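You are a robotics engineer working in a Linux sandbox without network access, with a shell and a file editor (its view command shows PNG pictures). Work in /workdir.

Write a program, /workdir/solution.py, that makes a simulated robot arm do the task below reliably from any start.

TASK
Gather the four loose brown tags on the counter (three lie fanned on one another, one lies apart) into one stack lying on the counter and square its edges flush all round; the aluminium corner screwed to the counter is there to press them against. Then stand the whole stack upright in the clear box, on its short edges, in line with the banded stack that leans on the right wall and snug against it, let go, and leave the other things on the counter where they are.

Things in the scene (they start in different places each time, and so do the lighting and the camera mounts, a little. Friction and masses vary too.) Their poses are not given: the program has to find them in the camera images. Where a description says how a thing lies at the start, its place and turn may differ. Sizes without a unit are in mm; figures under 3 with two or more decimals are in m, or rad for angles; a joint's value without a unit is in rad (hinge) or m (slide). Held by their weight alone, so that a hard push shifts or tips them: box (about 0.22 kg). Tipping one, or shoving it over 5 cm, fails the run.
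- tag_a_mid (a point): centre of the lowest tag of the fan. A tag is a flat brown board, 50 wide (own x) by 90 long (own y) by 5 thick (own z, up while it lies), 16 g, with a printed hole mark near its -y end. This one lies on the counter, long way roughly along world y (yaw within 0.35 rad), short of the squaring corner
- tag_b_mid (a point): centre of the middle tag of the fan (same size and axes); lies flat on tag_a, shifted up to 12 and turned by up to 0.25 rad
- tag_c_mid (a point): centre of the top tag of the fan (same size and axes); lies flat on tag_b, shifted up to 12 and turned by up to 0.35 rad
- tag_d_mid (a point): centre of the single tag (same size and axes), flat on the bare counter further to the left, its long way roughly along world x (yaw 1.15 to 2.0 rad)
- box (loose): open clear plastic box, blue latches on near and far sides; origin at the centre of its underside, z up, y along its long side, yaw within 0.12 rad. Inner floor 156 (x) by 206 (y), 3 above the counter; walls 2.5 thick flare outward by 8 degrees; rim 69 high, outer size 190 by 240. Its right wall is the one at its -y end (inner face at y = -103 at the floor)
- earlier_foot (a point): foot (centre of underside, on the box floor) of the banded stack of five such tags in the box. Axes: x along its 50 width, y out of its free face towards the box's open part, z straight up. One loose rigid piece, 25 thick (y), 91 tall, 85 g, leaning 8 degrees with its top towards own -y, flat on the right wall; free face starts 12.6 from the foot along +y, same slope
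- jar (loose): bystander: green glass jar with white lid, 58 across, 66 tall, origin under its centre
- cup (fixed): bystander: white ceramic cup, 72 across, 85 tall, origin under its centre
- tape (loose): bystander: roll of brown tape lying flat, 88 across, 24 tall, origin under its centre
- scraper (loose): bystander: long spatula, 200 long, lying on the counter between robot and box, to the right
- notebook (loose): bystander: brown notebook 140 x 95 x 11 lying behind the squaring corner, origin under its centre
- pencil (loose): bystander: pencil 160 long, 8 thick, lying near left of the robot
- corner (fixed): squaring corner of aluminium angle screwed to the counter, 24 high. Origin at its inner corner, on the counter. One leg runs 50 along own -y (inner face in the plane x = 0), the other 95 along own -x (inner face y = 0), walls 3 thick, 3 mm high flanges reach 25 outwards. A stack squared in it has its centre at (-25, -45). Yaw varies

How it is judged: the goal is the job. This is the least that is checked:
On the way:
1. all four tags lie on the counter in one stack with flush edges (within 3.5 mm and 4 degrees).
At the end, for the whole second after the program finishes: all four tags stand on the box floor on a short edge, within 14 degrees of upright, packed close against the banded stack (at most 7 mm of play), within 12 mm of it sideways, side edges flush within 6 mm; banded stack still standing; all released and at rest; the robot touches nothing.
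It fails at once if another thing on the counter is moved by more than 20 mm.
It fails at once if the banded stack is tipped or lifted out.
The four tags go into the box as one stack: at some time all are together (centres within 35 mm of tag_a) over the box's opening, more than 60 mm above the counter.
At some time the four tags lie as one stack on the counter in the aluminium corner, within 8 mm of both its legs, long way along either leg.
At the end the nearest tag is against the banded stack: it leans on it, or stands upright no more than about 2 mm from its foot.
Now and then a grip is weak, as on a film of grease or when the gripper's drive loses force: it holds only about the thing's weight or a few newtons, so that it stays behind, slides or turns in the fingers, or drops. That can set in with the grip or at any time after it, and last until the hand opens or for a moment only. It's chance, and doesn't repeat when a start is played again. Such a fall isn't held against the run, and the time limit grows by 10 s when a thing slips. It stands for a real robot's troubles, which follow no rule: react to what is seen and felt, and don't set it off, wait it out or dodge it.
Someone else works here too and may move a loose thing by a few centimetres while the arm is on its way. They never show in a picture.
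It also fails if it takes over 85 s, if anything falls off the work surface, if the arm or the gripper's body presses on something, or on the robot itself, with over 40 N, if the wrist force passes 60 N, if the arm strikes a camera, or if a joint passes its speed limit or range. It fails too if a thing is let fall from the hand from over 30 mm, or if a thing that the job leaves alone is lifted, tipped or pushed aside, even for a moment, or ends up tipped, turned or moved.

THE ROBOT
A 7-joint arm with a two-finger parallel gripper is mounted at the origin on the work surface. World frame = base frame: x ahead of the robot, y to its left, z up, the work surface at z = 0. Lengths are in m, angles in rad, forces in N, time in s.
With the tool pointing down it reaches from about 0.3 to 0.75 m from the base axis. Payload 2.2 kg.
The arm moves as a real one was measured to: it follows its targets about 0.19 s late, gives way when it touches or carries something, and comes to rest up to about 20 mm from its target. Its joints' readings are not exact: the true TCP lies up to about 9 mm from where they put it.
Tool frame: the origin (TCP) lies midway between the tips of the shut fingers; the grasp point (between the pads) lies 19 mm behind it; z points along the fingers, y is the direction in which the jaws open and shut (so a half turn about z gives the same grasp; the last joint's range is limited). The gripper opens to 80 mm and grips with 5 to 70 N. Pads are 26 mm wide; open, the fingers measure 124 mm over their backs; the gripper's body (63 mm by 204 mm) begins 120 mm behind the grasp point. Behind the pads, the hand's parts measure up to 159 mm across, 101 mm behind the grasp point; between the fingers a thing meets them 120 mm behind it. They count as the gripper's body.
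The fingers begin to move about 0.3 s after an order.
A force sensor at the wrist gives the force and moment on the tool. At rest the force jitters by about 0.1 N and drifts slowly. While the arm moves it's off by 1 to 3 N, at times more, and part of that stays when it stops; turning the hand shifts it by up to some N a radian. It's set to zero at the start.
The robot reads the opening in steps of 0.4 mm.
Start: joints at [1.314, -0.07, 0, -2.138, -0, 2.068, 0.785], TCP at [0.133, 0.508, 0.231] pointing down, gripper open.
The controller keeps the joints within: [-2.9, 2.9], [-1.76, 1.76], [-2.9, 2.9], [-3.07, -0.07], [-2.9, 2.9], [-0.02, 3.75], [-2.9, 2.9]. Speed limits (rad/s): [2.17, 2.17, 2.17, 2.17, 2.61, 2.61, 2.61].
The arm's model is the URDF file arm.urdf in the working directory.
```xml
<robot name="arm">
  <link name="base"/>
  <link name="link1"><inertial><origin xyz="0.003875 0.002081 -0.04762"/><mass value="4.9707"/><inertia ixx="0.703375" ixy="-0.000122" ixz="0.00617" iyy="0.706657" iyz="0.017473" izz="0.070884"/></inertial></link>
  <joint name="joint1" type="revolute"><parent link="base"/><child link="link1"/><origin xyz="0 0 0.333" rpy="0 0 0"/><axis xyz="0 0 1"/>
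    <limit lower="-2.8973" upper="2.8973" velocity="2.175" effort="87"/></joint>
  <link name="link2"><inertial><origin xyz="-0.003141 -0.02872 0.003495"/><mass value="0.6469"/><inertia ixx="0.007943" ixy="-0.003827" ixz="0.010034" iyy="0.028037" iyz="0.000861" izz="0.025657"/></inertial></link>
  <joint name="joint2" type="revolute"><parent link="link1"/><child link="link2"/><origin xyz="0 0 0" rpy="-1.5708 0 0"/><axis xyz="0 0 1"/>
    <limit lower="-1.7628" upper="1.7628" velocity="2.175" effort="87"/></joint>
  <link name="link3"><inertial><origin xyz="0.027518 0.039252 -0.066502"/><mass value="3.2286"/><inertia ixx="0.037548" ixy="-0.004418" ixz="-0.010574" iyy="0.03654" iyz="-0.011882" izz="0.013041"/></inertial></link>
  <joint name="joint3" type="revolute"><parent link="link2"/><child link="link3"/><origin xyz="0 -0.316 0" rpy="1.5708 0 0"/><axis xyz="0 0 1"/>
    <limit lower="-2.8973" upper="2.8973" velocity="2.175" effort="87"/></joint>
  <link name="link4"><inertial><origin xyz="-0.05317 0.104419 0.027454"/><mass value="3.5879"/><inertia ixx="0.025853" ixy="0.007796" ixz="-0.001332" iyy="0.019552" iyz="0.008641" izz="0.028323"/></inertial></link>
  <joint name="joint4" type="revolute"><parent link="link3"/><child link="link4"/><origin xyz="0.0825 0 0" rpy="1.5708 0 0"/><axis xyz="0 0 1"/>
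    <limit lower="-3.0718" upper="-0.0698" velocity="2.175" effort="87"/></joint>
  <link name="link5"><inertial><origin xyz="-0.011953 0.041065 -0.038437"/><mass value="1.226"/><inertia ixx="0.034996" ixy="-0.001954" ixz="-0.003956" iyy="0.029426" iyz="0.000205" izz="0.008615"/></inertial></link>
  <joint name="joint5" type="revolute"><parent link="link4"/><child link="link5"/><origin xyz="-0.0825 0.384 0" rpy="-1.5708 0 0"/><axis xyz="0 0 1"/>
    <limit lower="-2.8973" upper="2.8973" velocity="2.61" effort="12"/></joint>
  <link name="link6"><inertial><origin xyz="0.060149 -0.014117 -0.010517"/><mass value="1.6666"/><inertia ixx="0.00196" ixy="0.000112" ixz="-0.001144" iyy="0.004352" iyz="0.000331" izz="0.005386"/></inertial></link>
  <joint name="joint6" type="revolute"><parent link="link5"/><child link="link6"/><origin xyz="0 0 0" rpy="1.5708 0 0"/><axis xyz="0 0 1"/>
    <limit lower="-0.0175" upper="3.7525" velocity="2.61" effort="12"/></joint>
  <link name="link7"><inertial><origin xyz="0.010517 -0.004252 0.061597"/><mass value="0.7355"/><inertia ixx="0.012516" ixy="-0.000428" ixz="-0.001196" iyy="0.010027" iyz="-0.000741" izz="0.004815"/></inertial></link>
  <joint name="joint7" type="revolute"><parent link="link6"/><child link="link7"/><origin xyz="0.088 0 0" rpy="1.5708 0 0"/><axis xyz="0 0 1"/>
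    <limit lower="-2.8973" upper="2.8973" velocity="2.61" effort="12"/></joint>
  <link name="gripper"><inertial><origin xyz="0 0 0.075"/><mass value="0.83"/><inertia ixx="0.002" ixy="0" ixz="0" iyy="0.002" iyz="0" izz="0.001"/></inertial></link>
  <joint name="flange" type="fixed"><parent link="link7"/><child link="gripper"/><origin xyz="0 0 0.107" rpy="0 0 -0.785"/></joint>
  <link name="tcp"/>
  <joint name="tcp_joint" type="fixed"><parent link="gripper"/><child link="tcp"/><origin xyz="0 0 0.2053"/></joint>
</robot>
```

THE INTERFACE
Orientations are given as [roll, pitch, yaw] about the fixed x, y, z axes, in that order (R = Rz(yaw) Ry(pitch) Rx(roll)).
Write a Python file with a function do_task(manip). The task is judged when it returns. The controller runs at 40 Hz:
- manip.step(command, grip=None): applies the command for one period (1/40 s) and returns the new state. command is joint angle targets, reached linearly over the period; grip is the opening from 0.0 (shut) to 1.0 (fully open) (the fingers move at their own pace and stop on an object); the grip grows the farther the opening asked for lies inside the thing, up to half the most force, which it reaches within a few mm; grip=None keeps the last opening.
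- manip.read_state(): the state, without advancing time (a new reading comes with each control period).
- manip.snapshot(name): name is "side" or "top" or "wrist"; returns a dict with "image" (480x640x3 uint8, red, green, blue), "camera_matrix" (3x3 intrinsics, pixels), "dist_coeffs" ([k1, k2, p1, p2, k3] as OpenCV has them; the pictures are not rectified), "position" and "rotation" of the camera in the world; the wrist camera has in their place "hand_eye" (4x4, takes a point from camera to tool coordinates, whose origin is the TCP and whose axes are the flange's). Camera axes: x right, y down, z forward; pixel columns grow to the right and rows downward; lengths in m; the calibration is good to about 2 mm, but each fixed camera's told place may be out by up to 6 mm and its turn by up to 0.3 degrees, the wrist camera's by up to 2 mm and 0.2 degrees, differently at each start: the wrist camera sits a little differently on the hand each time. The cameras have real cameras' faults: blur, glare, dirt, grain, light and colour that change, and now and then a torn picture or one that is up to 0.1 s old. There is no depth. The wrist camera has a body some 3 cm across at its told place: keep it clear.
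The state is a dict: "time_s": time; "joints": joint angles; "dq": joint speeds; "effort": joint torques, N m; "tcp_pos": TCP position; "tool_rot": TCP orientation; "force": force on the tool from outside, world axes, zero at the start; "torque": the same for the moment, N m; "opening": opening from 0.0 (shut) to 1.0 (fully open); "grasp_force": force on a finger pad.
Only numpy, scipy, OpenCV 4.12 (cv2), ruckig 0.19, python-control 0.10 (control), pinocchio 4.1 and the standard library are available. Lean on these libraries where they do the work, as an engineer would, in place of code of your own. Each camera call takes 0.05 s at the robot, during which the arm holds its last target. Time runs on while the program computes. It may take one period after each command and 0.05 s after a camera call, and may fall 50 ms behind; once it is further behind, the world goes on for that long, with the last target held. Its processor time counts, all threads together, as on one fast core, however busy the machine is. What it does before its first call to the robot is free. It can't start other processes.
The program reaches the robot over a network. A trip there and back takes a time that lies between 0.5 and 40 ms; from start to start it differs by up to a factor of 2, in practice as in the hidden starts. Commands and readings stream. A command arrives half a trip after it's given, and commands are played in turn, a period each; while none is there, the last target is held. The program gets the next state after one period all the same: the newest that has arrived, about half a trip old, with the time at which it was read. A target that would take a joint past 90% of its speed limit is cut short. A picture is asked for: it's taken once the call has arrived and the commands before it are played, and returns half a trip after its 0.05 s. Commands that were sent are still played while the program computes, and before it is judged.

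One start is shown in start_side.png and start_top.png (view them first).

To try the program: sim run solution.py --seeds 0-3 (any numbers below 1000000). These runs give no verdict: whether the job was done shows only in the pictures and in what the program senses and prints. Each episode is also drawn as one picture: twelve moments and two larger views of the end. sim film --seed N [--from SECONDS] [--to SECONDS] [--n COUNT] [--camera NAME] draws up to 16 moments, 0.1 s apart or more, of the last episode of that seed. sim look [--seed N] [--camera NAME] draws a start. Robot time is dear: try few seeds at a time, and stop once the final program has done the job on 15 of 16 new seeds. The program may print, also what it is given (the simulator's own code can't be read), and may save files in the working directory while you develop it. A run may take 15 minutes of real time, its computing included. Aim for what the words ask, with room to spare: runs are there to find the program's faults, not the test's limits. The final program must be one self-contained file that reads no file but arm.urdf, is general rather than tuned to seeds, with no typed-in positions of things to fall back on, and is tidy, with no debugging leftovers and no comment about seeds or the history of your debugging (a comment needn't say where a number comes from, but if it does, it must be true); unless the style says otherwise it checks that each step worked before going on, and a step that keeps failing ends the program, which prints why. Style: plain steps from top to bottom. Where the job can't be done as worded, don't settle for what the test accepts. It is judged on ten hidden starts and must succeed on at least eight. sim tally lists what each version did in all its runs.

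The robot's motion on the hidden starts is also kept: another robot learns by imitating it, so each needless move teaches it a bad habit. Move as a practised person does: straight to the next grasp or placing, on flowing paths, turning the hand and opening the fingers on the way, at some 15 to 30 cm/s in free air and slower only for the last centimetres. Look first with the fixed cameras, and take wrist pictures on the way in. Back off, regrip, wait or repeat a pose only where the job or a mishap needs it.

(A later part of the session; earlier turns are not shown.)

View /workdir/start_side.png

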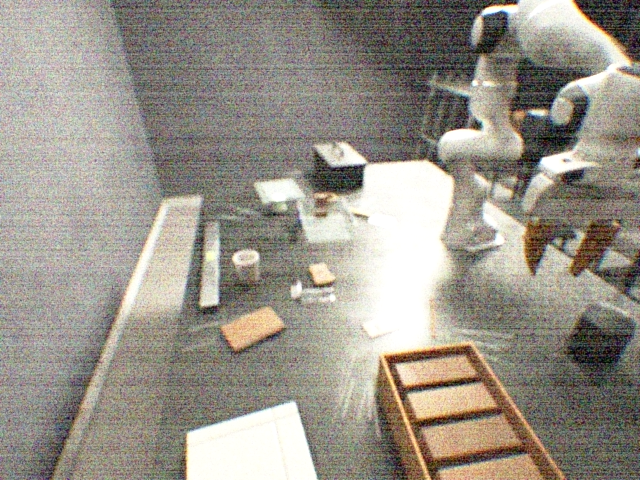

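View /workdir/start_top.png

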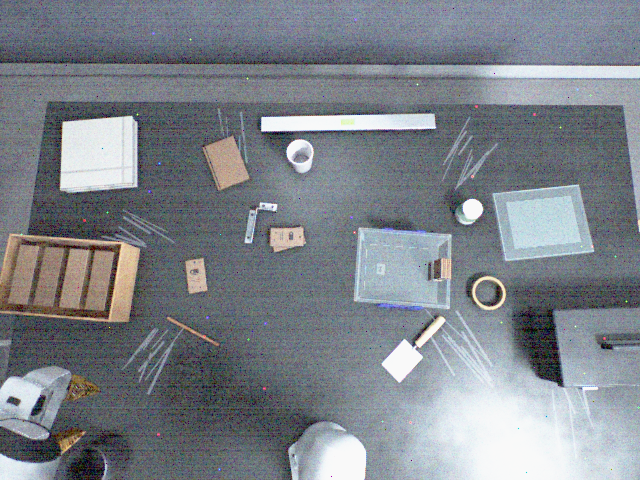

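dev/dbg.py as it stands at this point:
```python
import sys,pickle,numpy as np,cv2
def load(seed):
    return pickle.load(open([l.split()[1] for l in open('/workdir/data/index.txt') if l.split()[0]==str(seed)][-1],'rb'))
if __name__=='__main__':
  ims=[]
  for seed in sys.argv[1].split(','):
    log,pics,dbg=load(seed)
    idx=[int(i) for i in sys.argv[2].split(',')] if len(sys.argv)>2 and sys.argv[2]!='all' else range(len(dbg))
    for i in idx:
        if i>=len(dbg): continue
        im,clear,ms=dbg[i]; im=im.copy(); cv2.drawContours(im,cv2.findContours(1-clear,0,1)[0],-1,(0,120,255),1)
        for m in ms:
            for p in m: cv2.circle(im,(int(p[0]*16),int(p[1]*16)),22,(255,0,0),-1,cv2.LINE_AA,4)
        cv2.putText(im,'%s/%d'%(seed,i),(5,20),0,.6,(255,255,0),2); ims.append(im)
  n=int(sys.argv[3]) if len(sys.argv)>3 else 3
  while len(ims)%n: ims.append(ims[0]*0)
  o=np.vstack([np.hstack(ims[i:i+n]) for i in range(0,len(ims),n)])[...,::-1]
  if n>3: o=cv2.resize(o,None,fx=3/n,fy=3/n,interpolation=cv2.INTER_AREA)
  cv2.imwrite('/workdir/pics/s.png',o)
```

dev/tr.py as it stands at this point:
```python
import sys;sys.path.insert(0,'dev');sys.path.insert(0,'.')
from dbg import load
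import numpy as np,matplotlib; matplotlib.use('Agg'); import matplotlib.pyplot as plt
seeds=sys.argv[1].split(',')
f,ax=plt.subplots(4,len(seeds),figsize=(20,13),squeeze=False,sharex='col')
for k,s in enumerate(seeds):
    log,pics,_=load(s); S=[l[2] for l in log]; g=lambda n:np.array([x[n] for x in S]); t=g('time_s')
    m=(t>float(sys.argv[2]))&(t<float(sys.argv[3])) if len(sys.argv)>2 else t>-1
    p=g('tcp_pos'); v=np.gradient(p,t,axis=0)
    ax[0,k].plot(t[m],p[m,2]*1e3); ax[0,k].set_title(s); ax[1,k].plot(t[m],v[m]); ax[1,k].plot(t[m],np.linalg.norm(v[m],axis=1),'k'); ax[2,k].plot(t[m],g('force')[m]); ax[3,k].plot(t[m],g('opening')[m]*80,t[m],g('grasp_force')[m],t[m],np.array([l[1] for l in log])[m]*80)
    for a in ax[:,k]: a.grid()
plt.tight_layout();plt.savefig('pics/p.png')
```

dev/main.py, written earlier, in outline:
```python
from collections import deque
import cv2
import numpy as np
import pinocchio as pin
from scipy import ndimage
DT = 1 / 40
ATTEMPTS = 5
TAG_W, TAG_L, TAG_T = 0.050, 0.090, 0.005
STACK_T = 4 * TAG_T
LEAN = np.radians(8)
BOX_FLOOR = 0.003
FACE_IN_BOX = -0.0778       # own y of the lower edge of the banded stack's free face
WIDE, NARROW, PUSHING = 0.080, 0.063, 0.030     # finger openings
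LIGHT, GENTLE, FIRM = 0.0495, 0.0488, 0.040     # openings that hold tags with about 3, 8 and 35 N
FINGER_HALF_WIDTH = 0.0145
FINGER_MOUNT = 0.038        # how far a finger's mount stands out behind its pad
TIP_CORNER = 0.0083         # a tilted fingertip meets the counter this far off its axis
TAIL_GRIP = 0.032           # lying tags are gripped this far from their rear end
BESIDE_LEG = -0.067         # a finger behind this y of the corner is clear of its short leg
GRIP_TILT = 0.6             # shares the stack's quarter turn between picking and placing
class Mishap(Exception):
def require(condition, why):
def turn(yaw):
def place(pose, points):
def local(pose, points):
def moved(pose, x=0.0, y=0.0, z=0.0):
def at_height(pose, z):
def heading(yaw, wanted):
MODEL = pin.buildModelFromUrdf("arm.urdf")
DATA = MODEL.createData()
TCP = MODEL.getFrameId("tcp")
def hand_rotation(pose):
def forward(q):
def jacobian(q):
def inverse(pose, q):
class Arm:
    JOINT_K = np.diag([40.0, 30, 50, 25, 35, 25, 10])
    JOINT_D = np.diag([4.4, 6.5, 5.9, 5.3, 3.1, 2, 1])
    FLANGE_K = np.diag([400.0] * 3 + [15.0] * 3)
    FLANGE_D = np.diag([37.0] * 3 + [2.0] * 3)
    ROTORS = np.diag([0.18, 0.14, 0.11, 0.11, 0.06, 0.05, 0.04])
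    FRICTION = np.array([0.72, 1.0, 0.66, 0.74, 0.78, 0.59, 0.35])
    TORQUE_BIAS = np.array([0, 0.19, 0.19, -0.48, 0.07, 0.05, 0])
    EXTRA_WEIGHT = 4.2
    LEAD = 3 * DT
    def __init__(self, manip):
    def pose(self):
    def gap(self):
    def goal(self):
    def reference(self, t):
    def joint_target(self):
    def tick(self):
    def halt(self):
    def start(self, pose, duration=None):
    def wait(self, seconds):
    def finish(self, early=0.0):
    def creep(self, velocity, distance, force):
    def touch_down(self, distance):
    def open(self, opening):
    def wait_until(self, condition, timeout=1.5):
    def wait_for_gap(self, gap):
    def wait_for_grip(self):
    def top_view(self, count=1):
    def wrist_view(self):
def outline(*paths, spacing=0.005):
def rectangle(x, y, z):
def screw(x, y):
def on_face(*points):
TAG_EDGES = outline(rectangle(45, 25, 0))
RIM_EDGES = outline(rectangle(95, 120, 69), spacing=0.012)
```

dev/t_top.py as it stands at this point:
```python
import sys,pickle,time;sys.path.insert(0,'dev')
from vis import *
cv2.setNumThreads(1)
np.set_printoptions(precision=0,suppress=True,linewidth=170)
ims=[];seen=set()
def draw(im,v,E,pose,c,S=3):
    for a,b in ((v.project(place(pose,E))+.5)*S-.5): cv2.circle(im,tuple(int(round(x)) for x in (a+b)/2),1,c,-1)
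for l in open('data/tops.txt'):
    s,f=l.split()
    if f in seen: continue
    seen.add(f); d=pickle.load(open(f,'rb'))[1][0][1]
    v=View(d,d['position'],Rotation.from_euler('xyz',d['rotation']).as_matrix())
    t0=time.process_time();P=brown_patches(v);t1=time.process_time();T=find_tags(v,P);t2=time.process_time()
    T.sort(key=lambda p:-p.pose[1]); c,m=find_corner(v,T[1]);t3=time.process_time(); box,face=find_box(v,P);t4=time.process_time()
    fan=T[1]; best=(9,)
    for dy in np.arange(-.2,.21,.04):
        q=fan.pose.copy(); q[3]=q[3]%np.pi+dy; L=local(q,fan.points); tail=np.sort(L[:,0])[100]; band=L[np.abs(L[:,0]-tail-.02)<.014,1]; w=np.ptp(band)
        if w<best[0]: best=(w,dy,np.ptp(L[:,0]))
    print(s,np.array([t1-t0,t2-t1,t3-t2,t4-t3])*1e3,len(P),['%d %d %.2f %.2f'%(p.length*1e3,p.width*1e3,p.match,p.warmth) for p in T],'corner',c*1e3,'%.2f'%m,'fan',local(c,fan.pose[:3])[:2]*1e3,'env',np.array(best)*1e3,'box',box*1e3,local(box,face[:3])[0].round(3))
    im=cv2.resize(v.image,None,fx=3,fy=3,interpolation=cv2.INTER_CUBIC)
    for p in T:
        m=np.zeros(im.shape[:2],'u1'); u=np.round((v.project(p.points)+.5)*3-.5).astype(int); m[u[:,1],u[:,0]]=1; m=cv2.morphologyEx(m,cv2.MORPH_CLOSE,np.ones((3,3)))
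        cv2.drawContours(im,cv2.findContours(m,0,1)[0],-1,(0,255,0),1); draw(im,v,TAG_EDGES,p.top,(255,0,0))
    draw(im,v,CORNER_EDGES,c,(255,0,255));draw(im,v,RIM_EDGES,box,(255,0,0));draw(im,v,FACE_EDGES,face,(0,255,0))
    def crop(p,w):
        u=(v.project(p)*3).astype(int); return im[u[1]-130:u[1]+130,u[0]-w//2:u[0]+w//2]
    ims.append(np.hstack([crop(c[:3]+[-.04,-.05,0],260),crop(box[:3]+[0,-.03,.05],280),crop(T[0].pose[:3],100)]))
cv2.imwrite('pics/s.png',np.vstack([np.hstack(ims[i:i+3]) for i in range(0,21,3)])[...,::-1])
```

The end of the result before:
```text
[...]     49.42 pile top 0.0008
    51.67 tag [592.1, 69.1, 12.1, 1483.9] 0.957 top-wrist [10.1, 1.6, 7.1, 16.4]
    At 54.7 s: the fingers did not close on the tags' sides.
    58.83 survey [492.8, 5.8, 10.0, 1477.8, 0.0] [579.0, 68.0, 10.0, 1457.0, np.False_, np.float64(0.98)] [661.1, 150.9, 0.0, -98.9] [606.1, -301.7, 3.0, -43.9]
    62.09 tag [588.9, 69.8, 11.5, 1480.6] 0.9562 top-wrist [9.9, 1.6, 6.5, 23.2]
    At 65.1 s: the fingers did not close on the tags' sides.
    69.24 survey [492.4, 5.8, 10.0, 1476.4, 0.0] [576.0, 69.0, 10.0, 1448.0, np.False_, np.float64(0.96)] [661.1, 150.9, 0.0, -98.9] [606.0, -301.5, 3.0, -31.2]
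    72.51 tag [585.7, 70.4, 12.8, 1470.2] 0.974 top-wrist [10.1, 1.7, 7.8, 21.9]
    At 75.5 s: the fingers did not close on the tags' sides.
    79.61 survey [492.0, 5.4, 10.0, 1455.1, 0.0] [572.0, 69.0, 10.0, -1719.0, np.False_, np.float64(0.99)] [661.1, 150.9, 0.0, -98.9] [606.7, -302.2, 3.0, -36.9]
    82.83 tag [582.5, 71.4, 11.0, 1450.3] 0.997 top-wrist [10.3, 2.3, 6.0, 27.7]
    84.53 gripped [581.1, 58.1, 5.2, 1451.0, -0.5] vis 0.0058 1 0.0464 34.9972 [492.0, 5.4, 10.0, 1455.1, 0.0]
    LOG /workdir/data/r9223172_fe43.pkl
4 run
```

```bash
cd /workdir; python3 dev/dbg.py 0,4,5,6 4,5,6,7 4; python3 dev/tr.py 0,4,6 12 18
```

View /workdir/pics/s.png

View /workdir/pics/p.png

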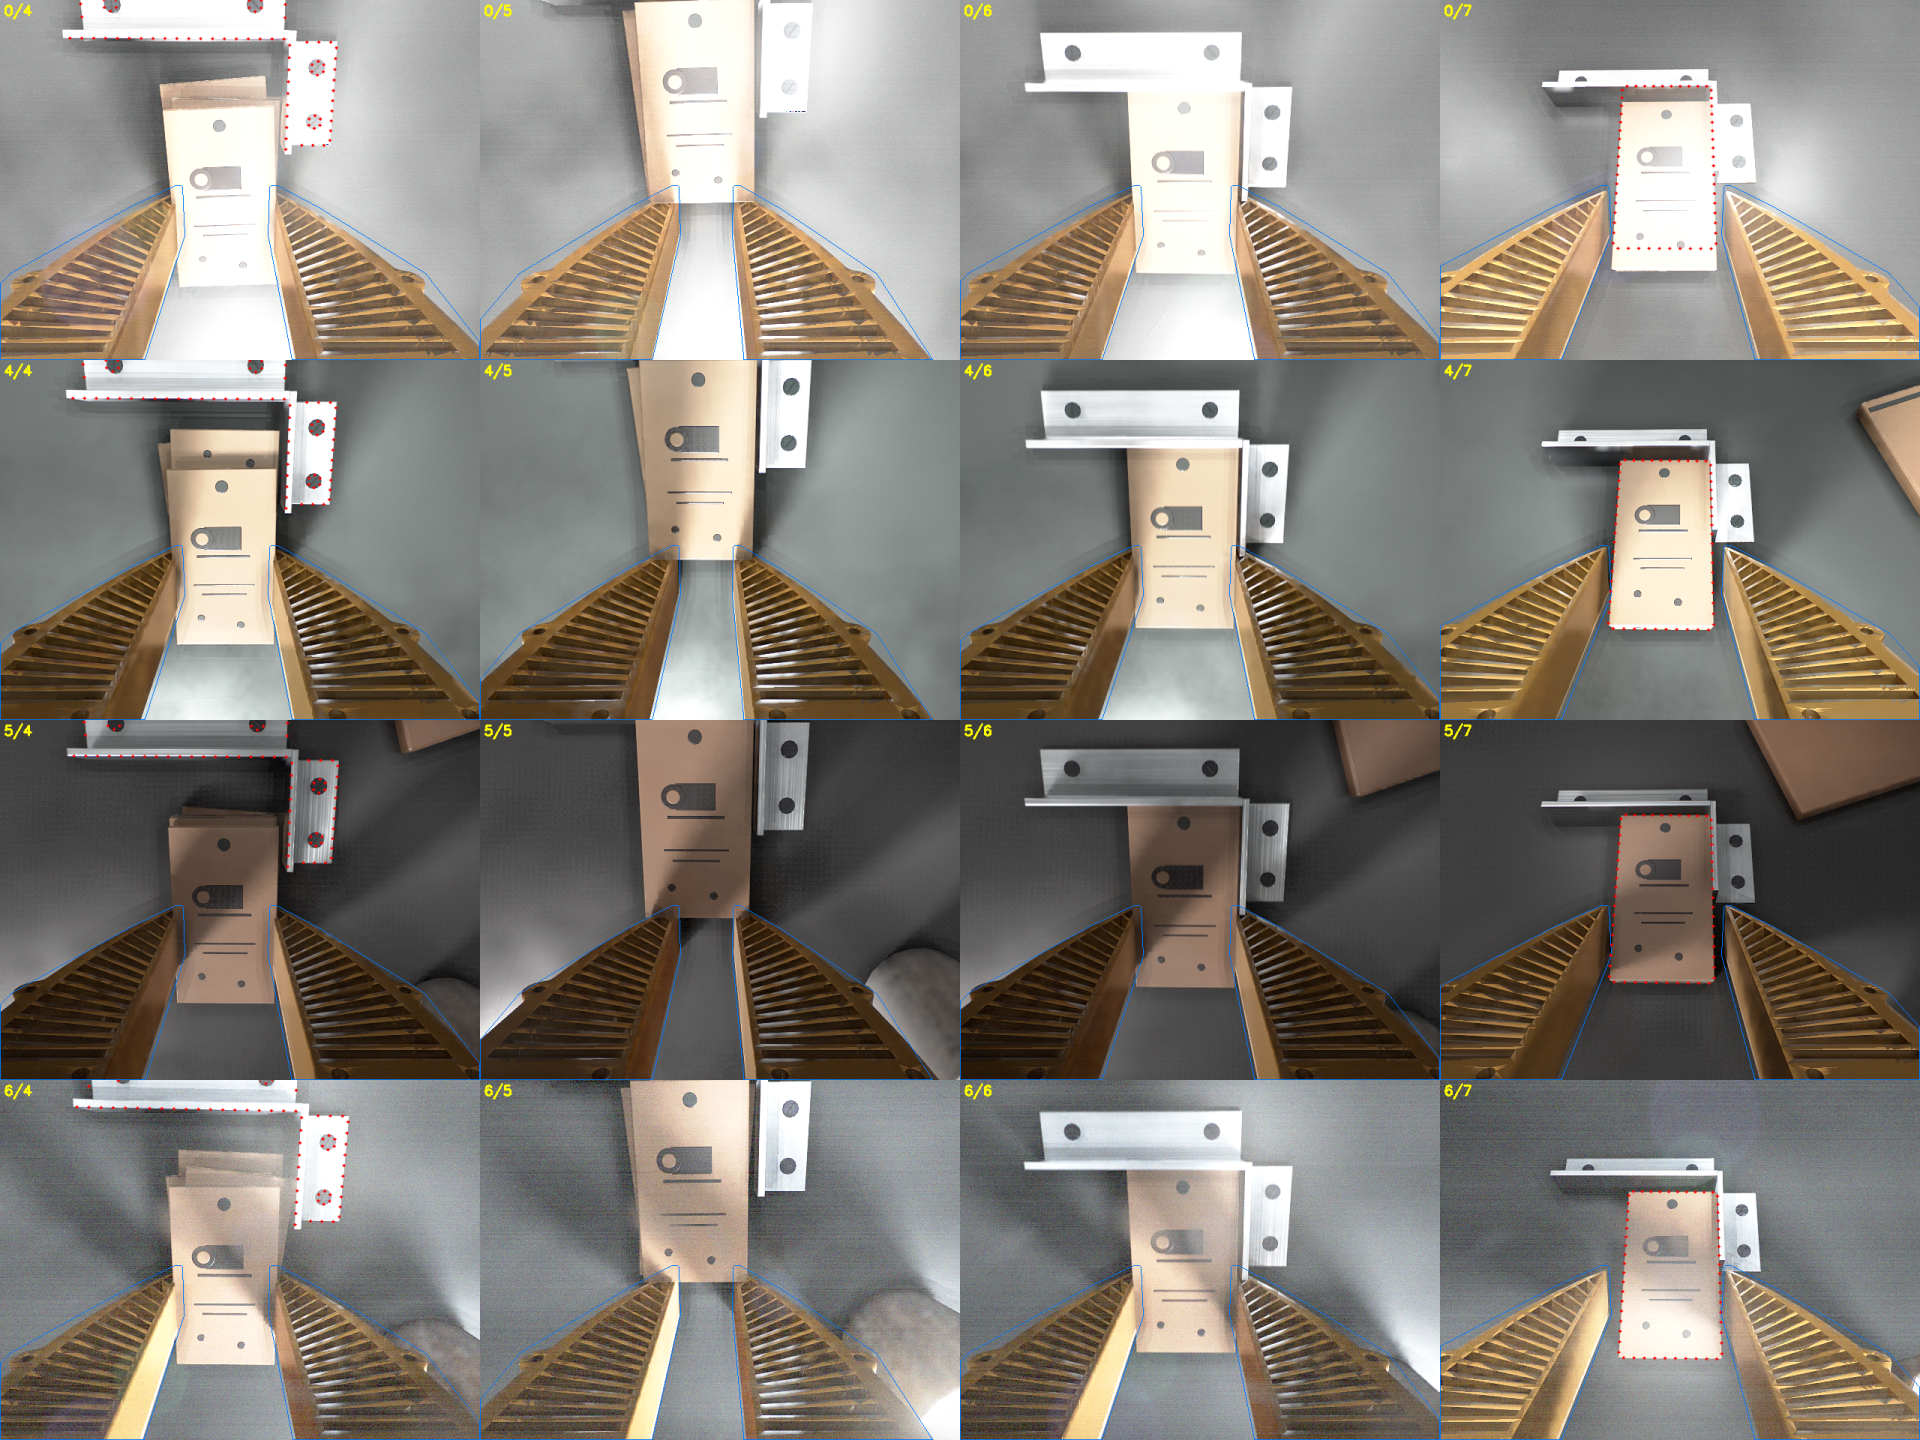

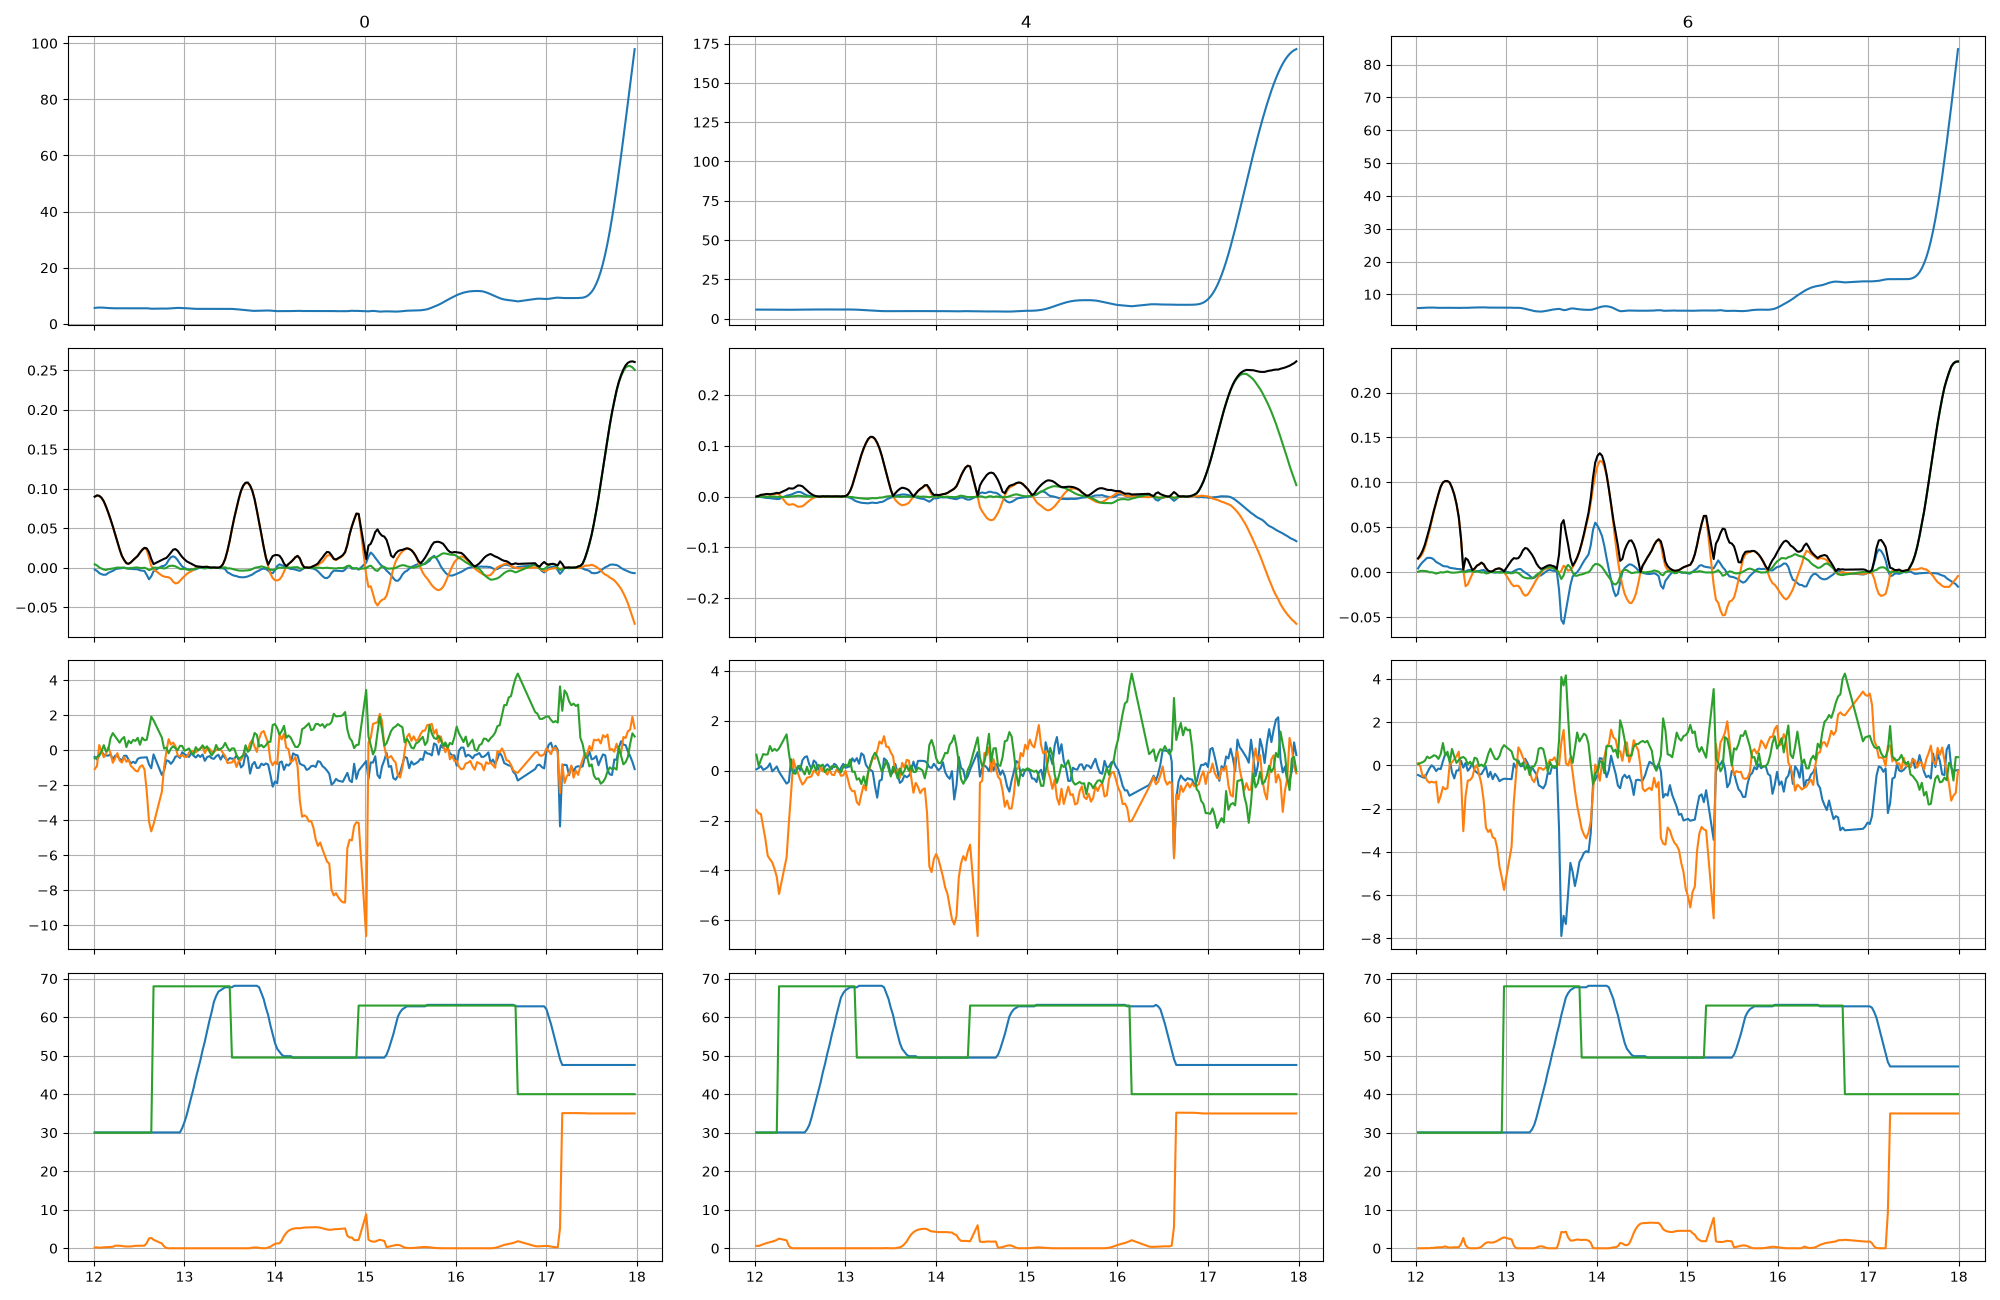

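```bash
cd /workdir; python3 dev/dbg.py 6 0,8,9,12,13,14,17,18,21,22,23,24 4; cp pics/s.png pics/r.png
cat > dev/p4.py <<'E'
import numpy as np
def do_task(m):
    for i in range(2): m.snapshot('top')
E
cat dev/p4.py dev/rec.py > dev/run.py; sim run dev/run.py --seeds 24-59 | grep -E '^seed|LOG' | grep -v drawn | paste - - | awk '{print $2,$NF}' | tr -d : >> data/tops.txt
cat > dev/t_top.py <<'E'
import sys,pickle,time;sys.path.insert(0,'dev')
from main import *
import main
cv2.setNumThreads(1)
np.set_printoptions(precision=0,suppress=True,linewidth=170)
CUP=outline([(36*np.cos(a),36*np.sin(a),85) for a in np.linspace(0,2*np.pi,33)],spacing=.01)
class FA:
    state={'time_s':0}
    def top_view(s,n=1): return s.v
main.N=lambda *a:None
seen=set();ims=[]
for l in open('data/tops.txt'):
    s,f=l.split()
    if f in seen: continue
    seen.add(f); d=pickle.load(open(f,'rb'))[1][0][1]
    a=FA(); a.v=v=View(d,d['position'],pin.rpy.rpyToMatrix(d['rotation'])); sc=Scene()
    try: look_over_counter(a,sc)
    except Mishap as e: print(s,'FAIL',e); continue
    g=v.search(CUP,moved(sc.corner,.11,-.12),.11,[0]); cup,m=v.fit(CUP,g,spans=(2,2))
    t=np.r_[sc.strays[0].top[:2],0,heading(sc.strays[0].top[3],.6)]
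    print(s,'corner',sc.corner[[0,1,3]]*1e3,'cup',local(sc.corner,cup[:3])[:2]*1e3,'%.2f'%m,'grip',local(sc.corner,sc.grip[:3])[:2]*1e3,'pile',sc.pile is not None,len(sc.strays),'%.2f'%sc.pile.match,'box',local(sc.corner,place(sc.box,(0,.12,0)))[:2]*1e3,'cup-face',local(sc.face,cup[:3])[:2]*1e3,'sweep %.3f'%room_needed(t,sc.obstacles,.005),'d',t[:2]*1e3)
    im=v.image.copy()
    for p in v.project(place(cup,CUP)).mean(1): cv2.circle(im,(int(p[0]),int(p[1])),0,(255,0,0),-1)
    u=v.project(sc.corner[:3]).astype(int); im=im[u[1]-90:u[1]+70,u[0]-50:u[0]+140].copy(); cv2.putText(im,s,(5,20),0,.6,(255,255,0),2); ims.append(im)
while len(ims)%10: ims.append(ims[0]*0)
cv2.imwrite('pics/s.png',np.vstack([np.hstack(ims[i:i+10]) for i in range(0,len(ims),10)])[...,::-1])
E
python3 dev/t_top.py
```

View /workdir/pics/r.png

View /workdir/pics/s.png

```text
0 corner [579. 241.  78.] cup [ 193. -224.] 0.94 grip [-82. -97.] pile True 1 0.98 box [  10. -341.] cup-face [151. 349.] sweep 0.000 d [595. 323.]
1 corner [504. 285.  64.] cup [148. -15.] 0.35 grip [ -76. -109.] pile True 1 0.93 box [  -7. -304.] cup-face [171. 480.] sweep -0.021 d [451. 467.]
4 corner [589. 218.  94.] cup [ 170. -191.] 0.90 grip [ -68. -101.] pile True 1 0.97 box [-112. -204.] cup-face [274. 266.] sweep 0.000 d [527. 300.]
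5 corner [633. 193.  33.] cup [  94. -142.] 0.78 grip [ -71. -104.] pile True 1 1.00 box [ -53. -235.] cup-face [146. 303.] sweep 0.000 d [420. 345.]
6 corner [661. 151. -96.] cup [  78. -131.] 1.00 grip [ -59. -119.] pile True 1 0.99 box [ -31. -258.] cup-face [110. 317.] sweep 0.000 d [569. 430.]
7 corner [610. 314. -34.] cup [ 233. -153.] 0.56 grip [ -72. -105.] pile True 1 0.99 box [  10. -464.] cup-face [217. 515.] sweep -0.021 d [481. 455.]
8 corner [598. 205. -62.] cup [ 182. -160.] 1.00 grip [ -72. -111.] pile True 1 0.86 box [ -30. -253.] cup-face [220. 262.] sweep 0.000 d [498. 365.]
9 corner [591. 237.  -2.] cup [ 191. -181.] 0.75 grip [ -69. -120.] pile True 1 0.93 box [  16. -349.] cup-face [182. 354.] sweep 0.000 d [503. 322.]
10 corner [677. 179.  82.] cup [  60. -165.] 0.90 grip [ -65. -112.] pile True 1 0.99 box [-110. -247.] cup-face [151. 308.] sweep 0.000 d [508. 414.]
11 corner [472. 271. -18.] cup [  62. -235.] 0.40 grip [-70. -99.] pile True 1 0.86 box [ 130. -208.] cup-face [-59. 164.] sweep 0.000 d [530. 460.]
12 corner [ 547.  159. -124.] cup [236. -93.] 0.75 grip [ -73. -108.] pile True 1 1.00 box [ 146. -234.] cup-face [ 98. 335.] sweep 0.000 d [583. 381.]
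13 corner [629. 229. -47.] cup [ 169. -182.] 0.94 grip [ -63. -113.] pile True 1 0.95 box [  21. -353.] cup-face [153. 370.] sweep 0.000 d [485. 338.]
14 corner [590. 129.  71.] cup [ 172. -181.] 0.81 grip [ -80. -105.] pile True 1 0.96 box [   9. -189.] cup-face [164. 203.] sweep 0.000 d [393. 333.]
15 corner [587. 204.  73.] cup [ 190. -141.] 0.84 grip [ -64. -106.] pile True 1 0.99 box [-124. -173.] cup-face [303. 286.] sweep 0.000 d [438. 424.]
16 corner [608. 201. -75.] cup [ 152. -117.] 0.78 grip [ -61. -108.] pile True 1 0.97 box [ -15. -262.] cup-face [170. 337.] sweep 0.000 d [501. 367.]
17 corner [600. 119. -41.] cup [  47. -127.] 0.81 grip [-65. -97.] pile True 1 0.92 box [  -8. -235.] cup-face [ 42. 309.] sweep 0.000 d [385. 313.]
19 corner [515. 300. 109.] cup [ 209. -188.] 0.48 grip [ -66. -111.] pile True 1 0.98 box [  42. -340.] cup-face [135. 382.] sweep 0.000 d [494. 396.]
20 corner [623. 158.  41.] cup [  89. -143.] 0.94 grip [ -77. -105.] pile True 1 0.94 box [-168. -227.] cup-face [253. 291.] sweep 0.000 d [534. 288.]
21 corner [540. 127. -69.] cup [ 209. -112.] 0.97 grip [ -62. -100.] pile True 1 0.96 box [ 109. -283.] cup-face [ 96. 372.] sweep 0.000 d [462. 459.]
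22 corner [525. 251.  23.] cup [ 166. -181.] 0.49 grip [ -75. -105.] pile True 1 0.96 box [ -90. -279.] cup-face [261. 291.] sweep 0.000 d [441. 430.]
23 corner [636. 134. -19.] cup [115. -35.] 1.00 grip [ -73. -117.] pile True 1 0.99 box [  22. -217.] cup-face [ 75. 386.] sweep 0.000 d [521. 351.]
24 corner [498. 347.  57.] cup [ 214. -230.] 0.55 grip [ -69. -102.] pile True 1 0.93 box [ -15. -330.] cup-face [225. 309.] sweep 0.000 d [424. 455.]
25 corner [703.  96.  72.] cup [  52. -139.] 0.90 grip [ -64. -104.] pile True 1 0.99 box [ -82. -204.] cup-face [136. 276.] sweep 0.000 d [567. 401.]
26 corner [531. 130.  -2.] cup [  26. -181.] 0.58 grip [-74. -98.] pile True 1 0.93 box [  88. -141.] cup-face [-66. 160.] sweep 0.000 d [599. 350.]
27 corner [476. 330. -20.] cup [ 25. -47.] 0.30 grip [-79. -96.] pile True 1 0.92 box [ 110. -496.] cup-face [-94. 645.] sweep 0.000 d [477. 431.]
28 corner [686. 129. -30.] cup [100. -44.] 1.00 grip [ -62. -113.] pile True 1 0.95 box [-130. -258.] cup-face [220. 430.] sweep 0.000 d [434. 281.]
29 corner [594. 206.  78.] cup [ 154. -151.] 0.90 grip [-70. -93.] pile True 1 0.93 box [ -61. -253.] cup-face [204. 327.] sweep 0.000 d [493. 389.]
30 corner [504. 294. -54.] cup [198.   2.] 0.49 grip [-64. -98.] pile True 1 0.99 box [  92. -302.] cup-face [127. 493.] sweep 0.000 d [452. 362.]
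31 corner [576. 330.  25.] cup [ 219. -184.] 0.65 grip [ -67. -103.] pile True 1 0.97 box [  17. -341.] cup-face [196. 362.] sweep -0.018 d [499. 459.]
32 corner [553. 129. -47.] cup [  88. -128.] 1.00 grip [ -74. -103.] pile True 1 0.98 box [ -82. -249.] cup-face [169. 318.] sweep 0.000 d [613. 378.]
33 corner [648. 275. -61.] cup [ 137. -170.] 0.94 grip [ -79. -108.] pile True 1 0.99 box [ -17. -278.] cup-face [157. 305.] sweep 0.000 d [396. 349.]
34 corner [569. 232. 107.] cup [ 190. -221.] 1.00 grip [-60. -94.] pile True 1 0.99 box [  37. -323.] cup-face [150. 311.] sweep -0.012 d [404. 443.]
35 corner [509. 180.  81.] cup [ 22. -38.] 0.36 grip [ -90. -101.] pile True 1 0.96 box [ -50. -207.] cup-face [ 83. 364.] sweep 0.000 d [408. 427.]
36 corner [537. 129. -41.] cup [ 178. -139.] 0.90 grip [ -78. -106.] pile True 1 0.95 box [ -51. -204.] cup-face [228. 260.] sweep 0.000 d [462. 357.]
37 corner [473. 294.  90.] cup [184. -26.] 0.38 grip [ -71. -111.] pile True 1 0.96 box [  42. -274.] cup-face [138. 451.] sweep -0.013 d [554. 460.]
38 corner [637. 120. -80.] cup [  91. -101.] 0.90 grip [-78. -99.] pile True 1 0.95 box [-164. -223.] cup-face [260. 290.] sweep 0.000 d [556. 406.]
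39 corner [564. 124.  69.] cup [ 186. -141.] 0.94 grip [ -72. -107.] pile True 1 0.88 box [ -76. -197.] cup-face [255. 283.] sweep 0.000 d [547. 299.]
40 corner [501. 248. -91.] cup [200. -96.] 0.51 grip [ -84. -110.] pile True 1 0.99 box [   2. -185.] cup-face [196. 290.] sweep 0.000 d [498. 346.]
41 corner [538. 305.  61.] cup [ 164. -195.] 0.60 grip [ -59. -101.] pile True 1 0.92 box [ -69. -251.] cup-face [229. 250.] sweep 0.000 d [571. 415.]
42 corner [652. 192. -36.] cup [148. -81.] 0.78 grip [ -63. -100.] pile True 1 0.86 box [   9. -276.] cup-face [162. 383.] sweep 0.000 d [583. 344.]
43 corner [499. 121. 113.] cup [ 227. -171.] 0.87 grip [ -69. -110.] pile True 1 0.90 box [   4. -178.] cup-face [224. 212.] sweep 0.000 d [542. 347.]
44 corner [542. 133. 111.] cup [ 200. -155.] 0.90 grip [-78. -97.] pile True 1 0.98 box [  11. -283.] cup-face [197. 326.] sweep 0.000 d [556. 443.]
45 corner [608. 214.  30.] cup [ 165. -189.] 0.94 grip [ -61. -101.] pile True 1 0.96 box [ -49. -271.] cup-face [217. 270.] sweep 0.000 d [487. 384.]
46 corner [553. 293.  90.] cup [ 159. -239.] 0.90 grip [ -66. -110.] pile True 1 0.95 box [  41. -370.] cup-face [106. 336.] sweep 0.000 d [442. 416.]
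47 corner [500. 261.  61.] cup [ 220. -188.] 0.57 grip [ -66. -105.] pile True 1 0.95 box [  89. -294.] cup-face [100. 323.] sweep 0.000 d [489. 452.]
48 corner [699. 133. -91.] cup [  86. -115.] 0.94 grip [ -82. -107.] pile True 1 0.92 box [-184. -232.] cup-face [281. 276.] sweep 0.000 d [400. 335.]
49 corner [622. 322.  94.] cup [ 198. -191.] 0.48 grip [ -66. -113.] pile True 1 0.95 box [ -18. -348.] cup-face [207. 369.] sweep -0.018 d [538. 455.]
50 corner [599. 315. 114.] cup [165. -17.] 0.34 grip [ -71. -106.] pile True 1 0.97 box [ -89. -389.] cup-face [260. 569.] sweep 0.000 d [378. 429.]
51 corner [517. 280.  98.] cup [ 174. -219.] 0.44 grip [ -61. -113.] pile True 1 0.99 box [ -31. -318.] cup-face [182. 329.] sweep -0.015 d [393. 464.]
52 corner [530. 318.  97.] cup [166. -13.] 0.38 grip [ -73. -109.] pile True 1 0.98 box [  67. -266.] cup-face [ 46. 466.] sweep 0.000 d [517. 412.]
53 corner [629. 237. -46.] cup [ 118. -105.] 0.87 grip [ -72. -101.] pile True 1 0.95 box [-178. -400.] cup-face [344. 445.] sweep -0.027 d [522. 462.]
54 corner [554. 293.  -1.] cup [ 141. -146.] 0.51 grip [ -65. -108.] pile True 1 0.92 box [ -75. -434.] cup-face [230. 480.] sweep 0.000 d [469. 449.]
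55 corner [526. 206. -35.] cup [ 230. -189.] 0.51 grip [ -67. -110.] pile True 1 0.95 box [ -12. -218.] cup-face [241. 234.] sweep 0.000 d [387. 417.]
56 corner [ 631.  234. -105.] cup [ 164. -211.] 0.72 grip [-63. -98.] pile True 1 0.96 box [-104. -243.] cup-face [270. 189.] sweep 0.000 d [487. 421.]
57 corner [630. 177. -73.] cup [ 163. -101.] 0.87 grip [ -69. -107.] pile True 1 0.99 box [-113. -208.] cup-face [281. 296.] sweep 0.000 d [469. 419.]
58 corner [596. 214.  11.] cup [ 200. -152.] 0.69 grip [-76. -94.] pile True 1 0.99 box [  57. -216.] cup-face [132. 273.] sweep -0.012 d [478. 445.]
59 corner [568. 141. -14.] cup [218. -51.] 0.90 grip [ -67. -120.] pile True 1 0.99 box [  73. -206.] cup-face [149. 355.] sweep 0.000 d [464. 412.]
```

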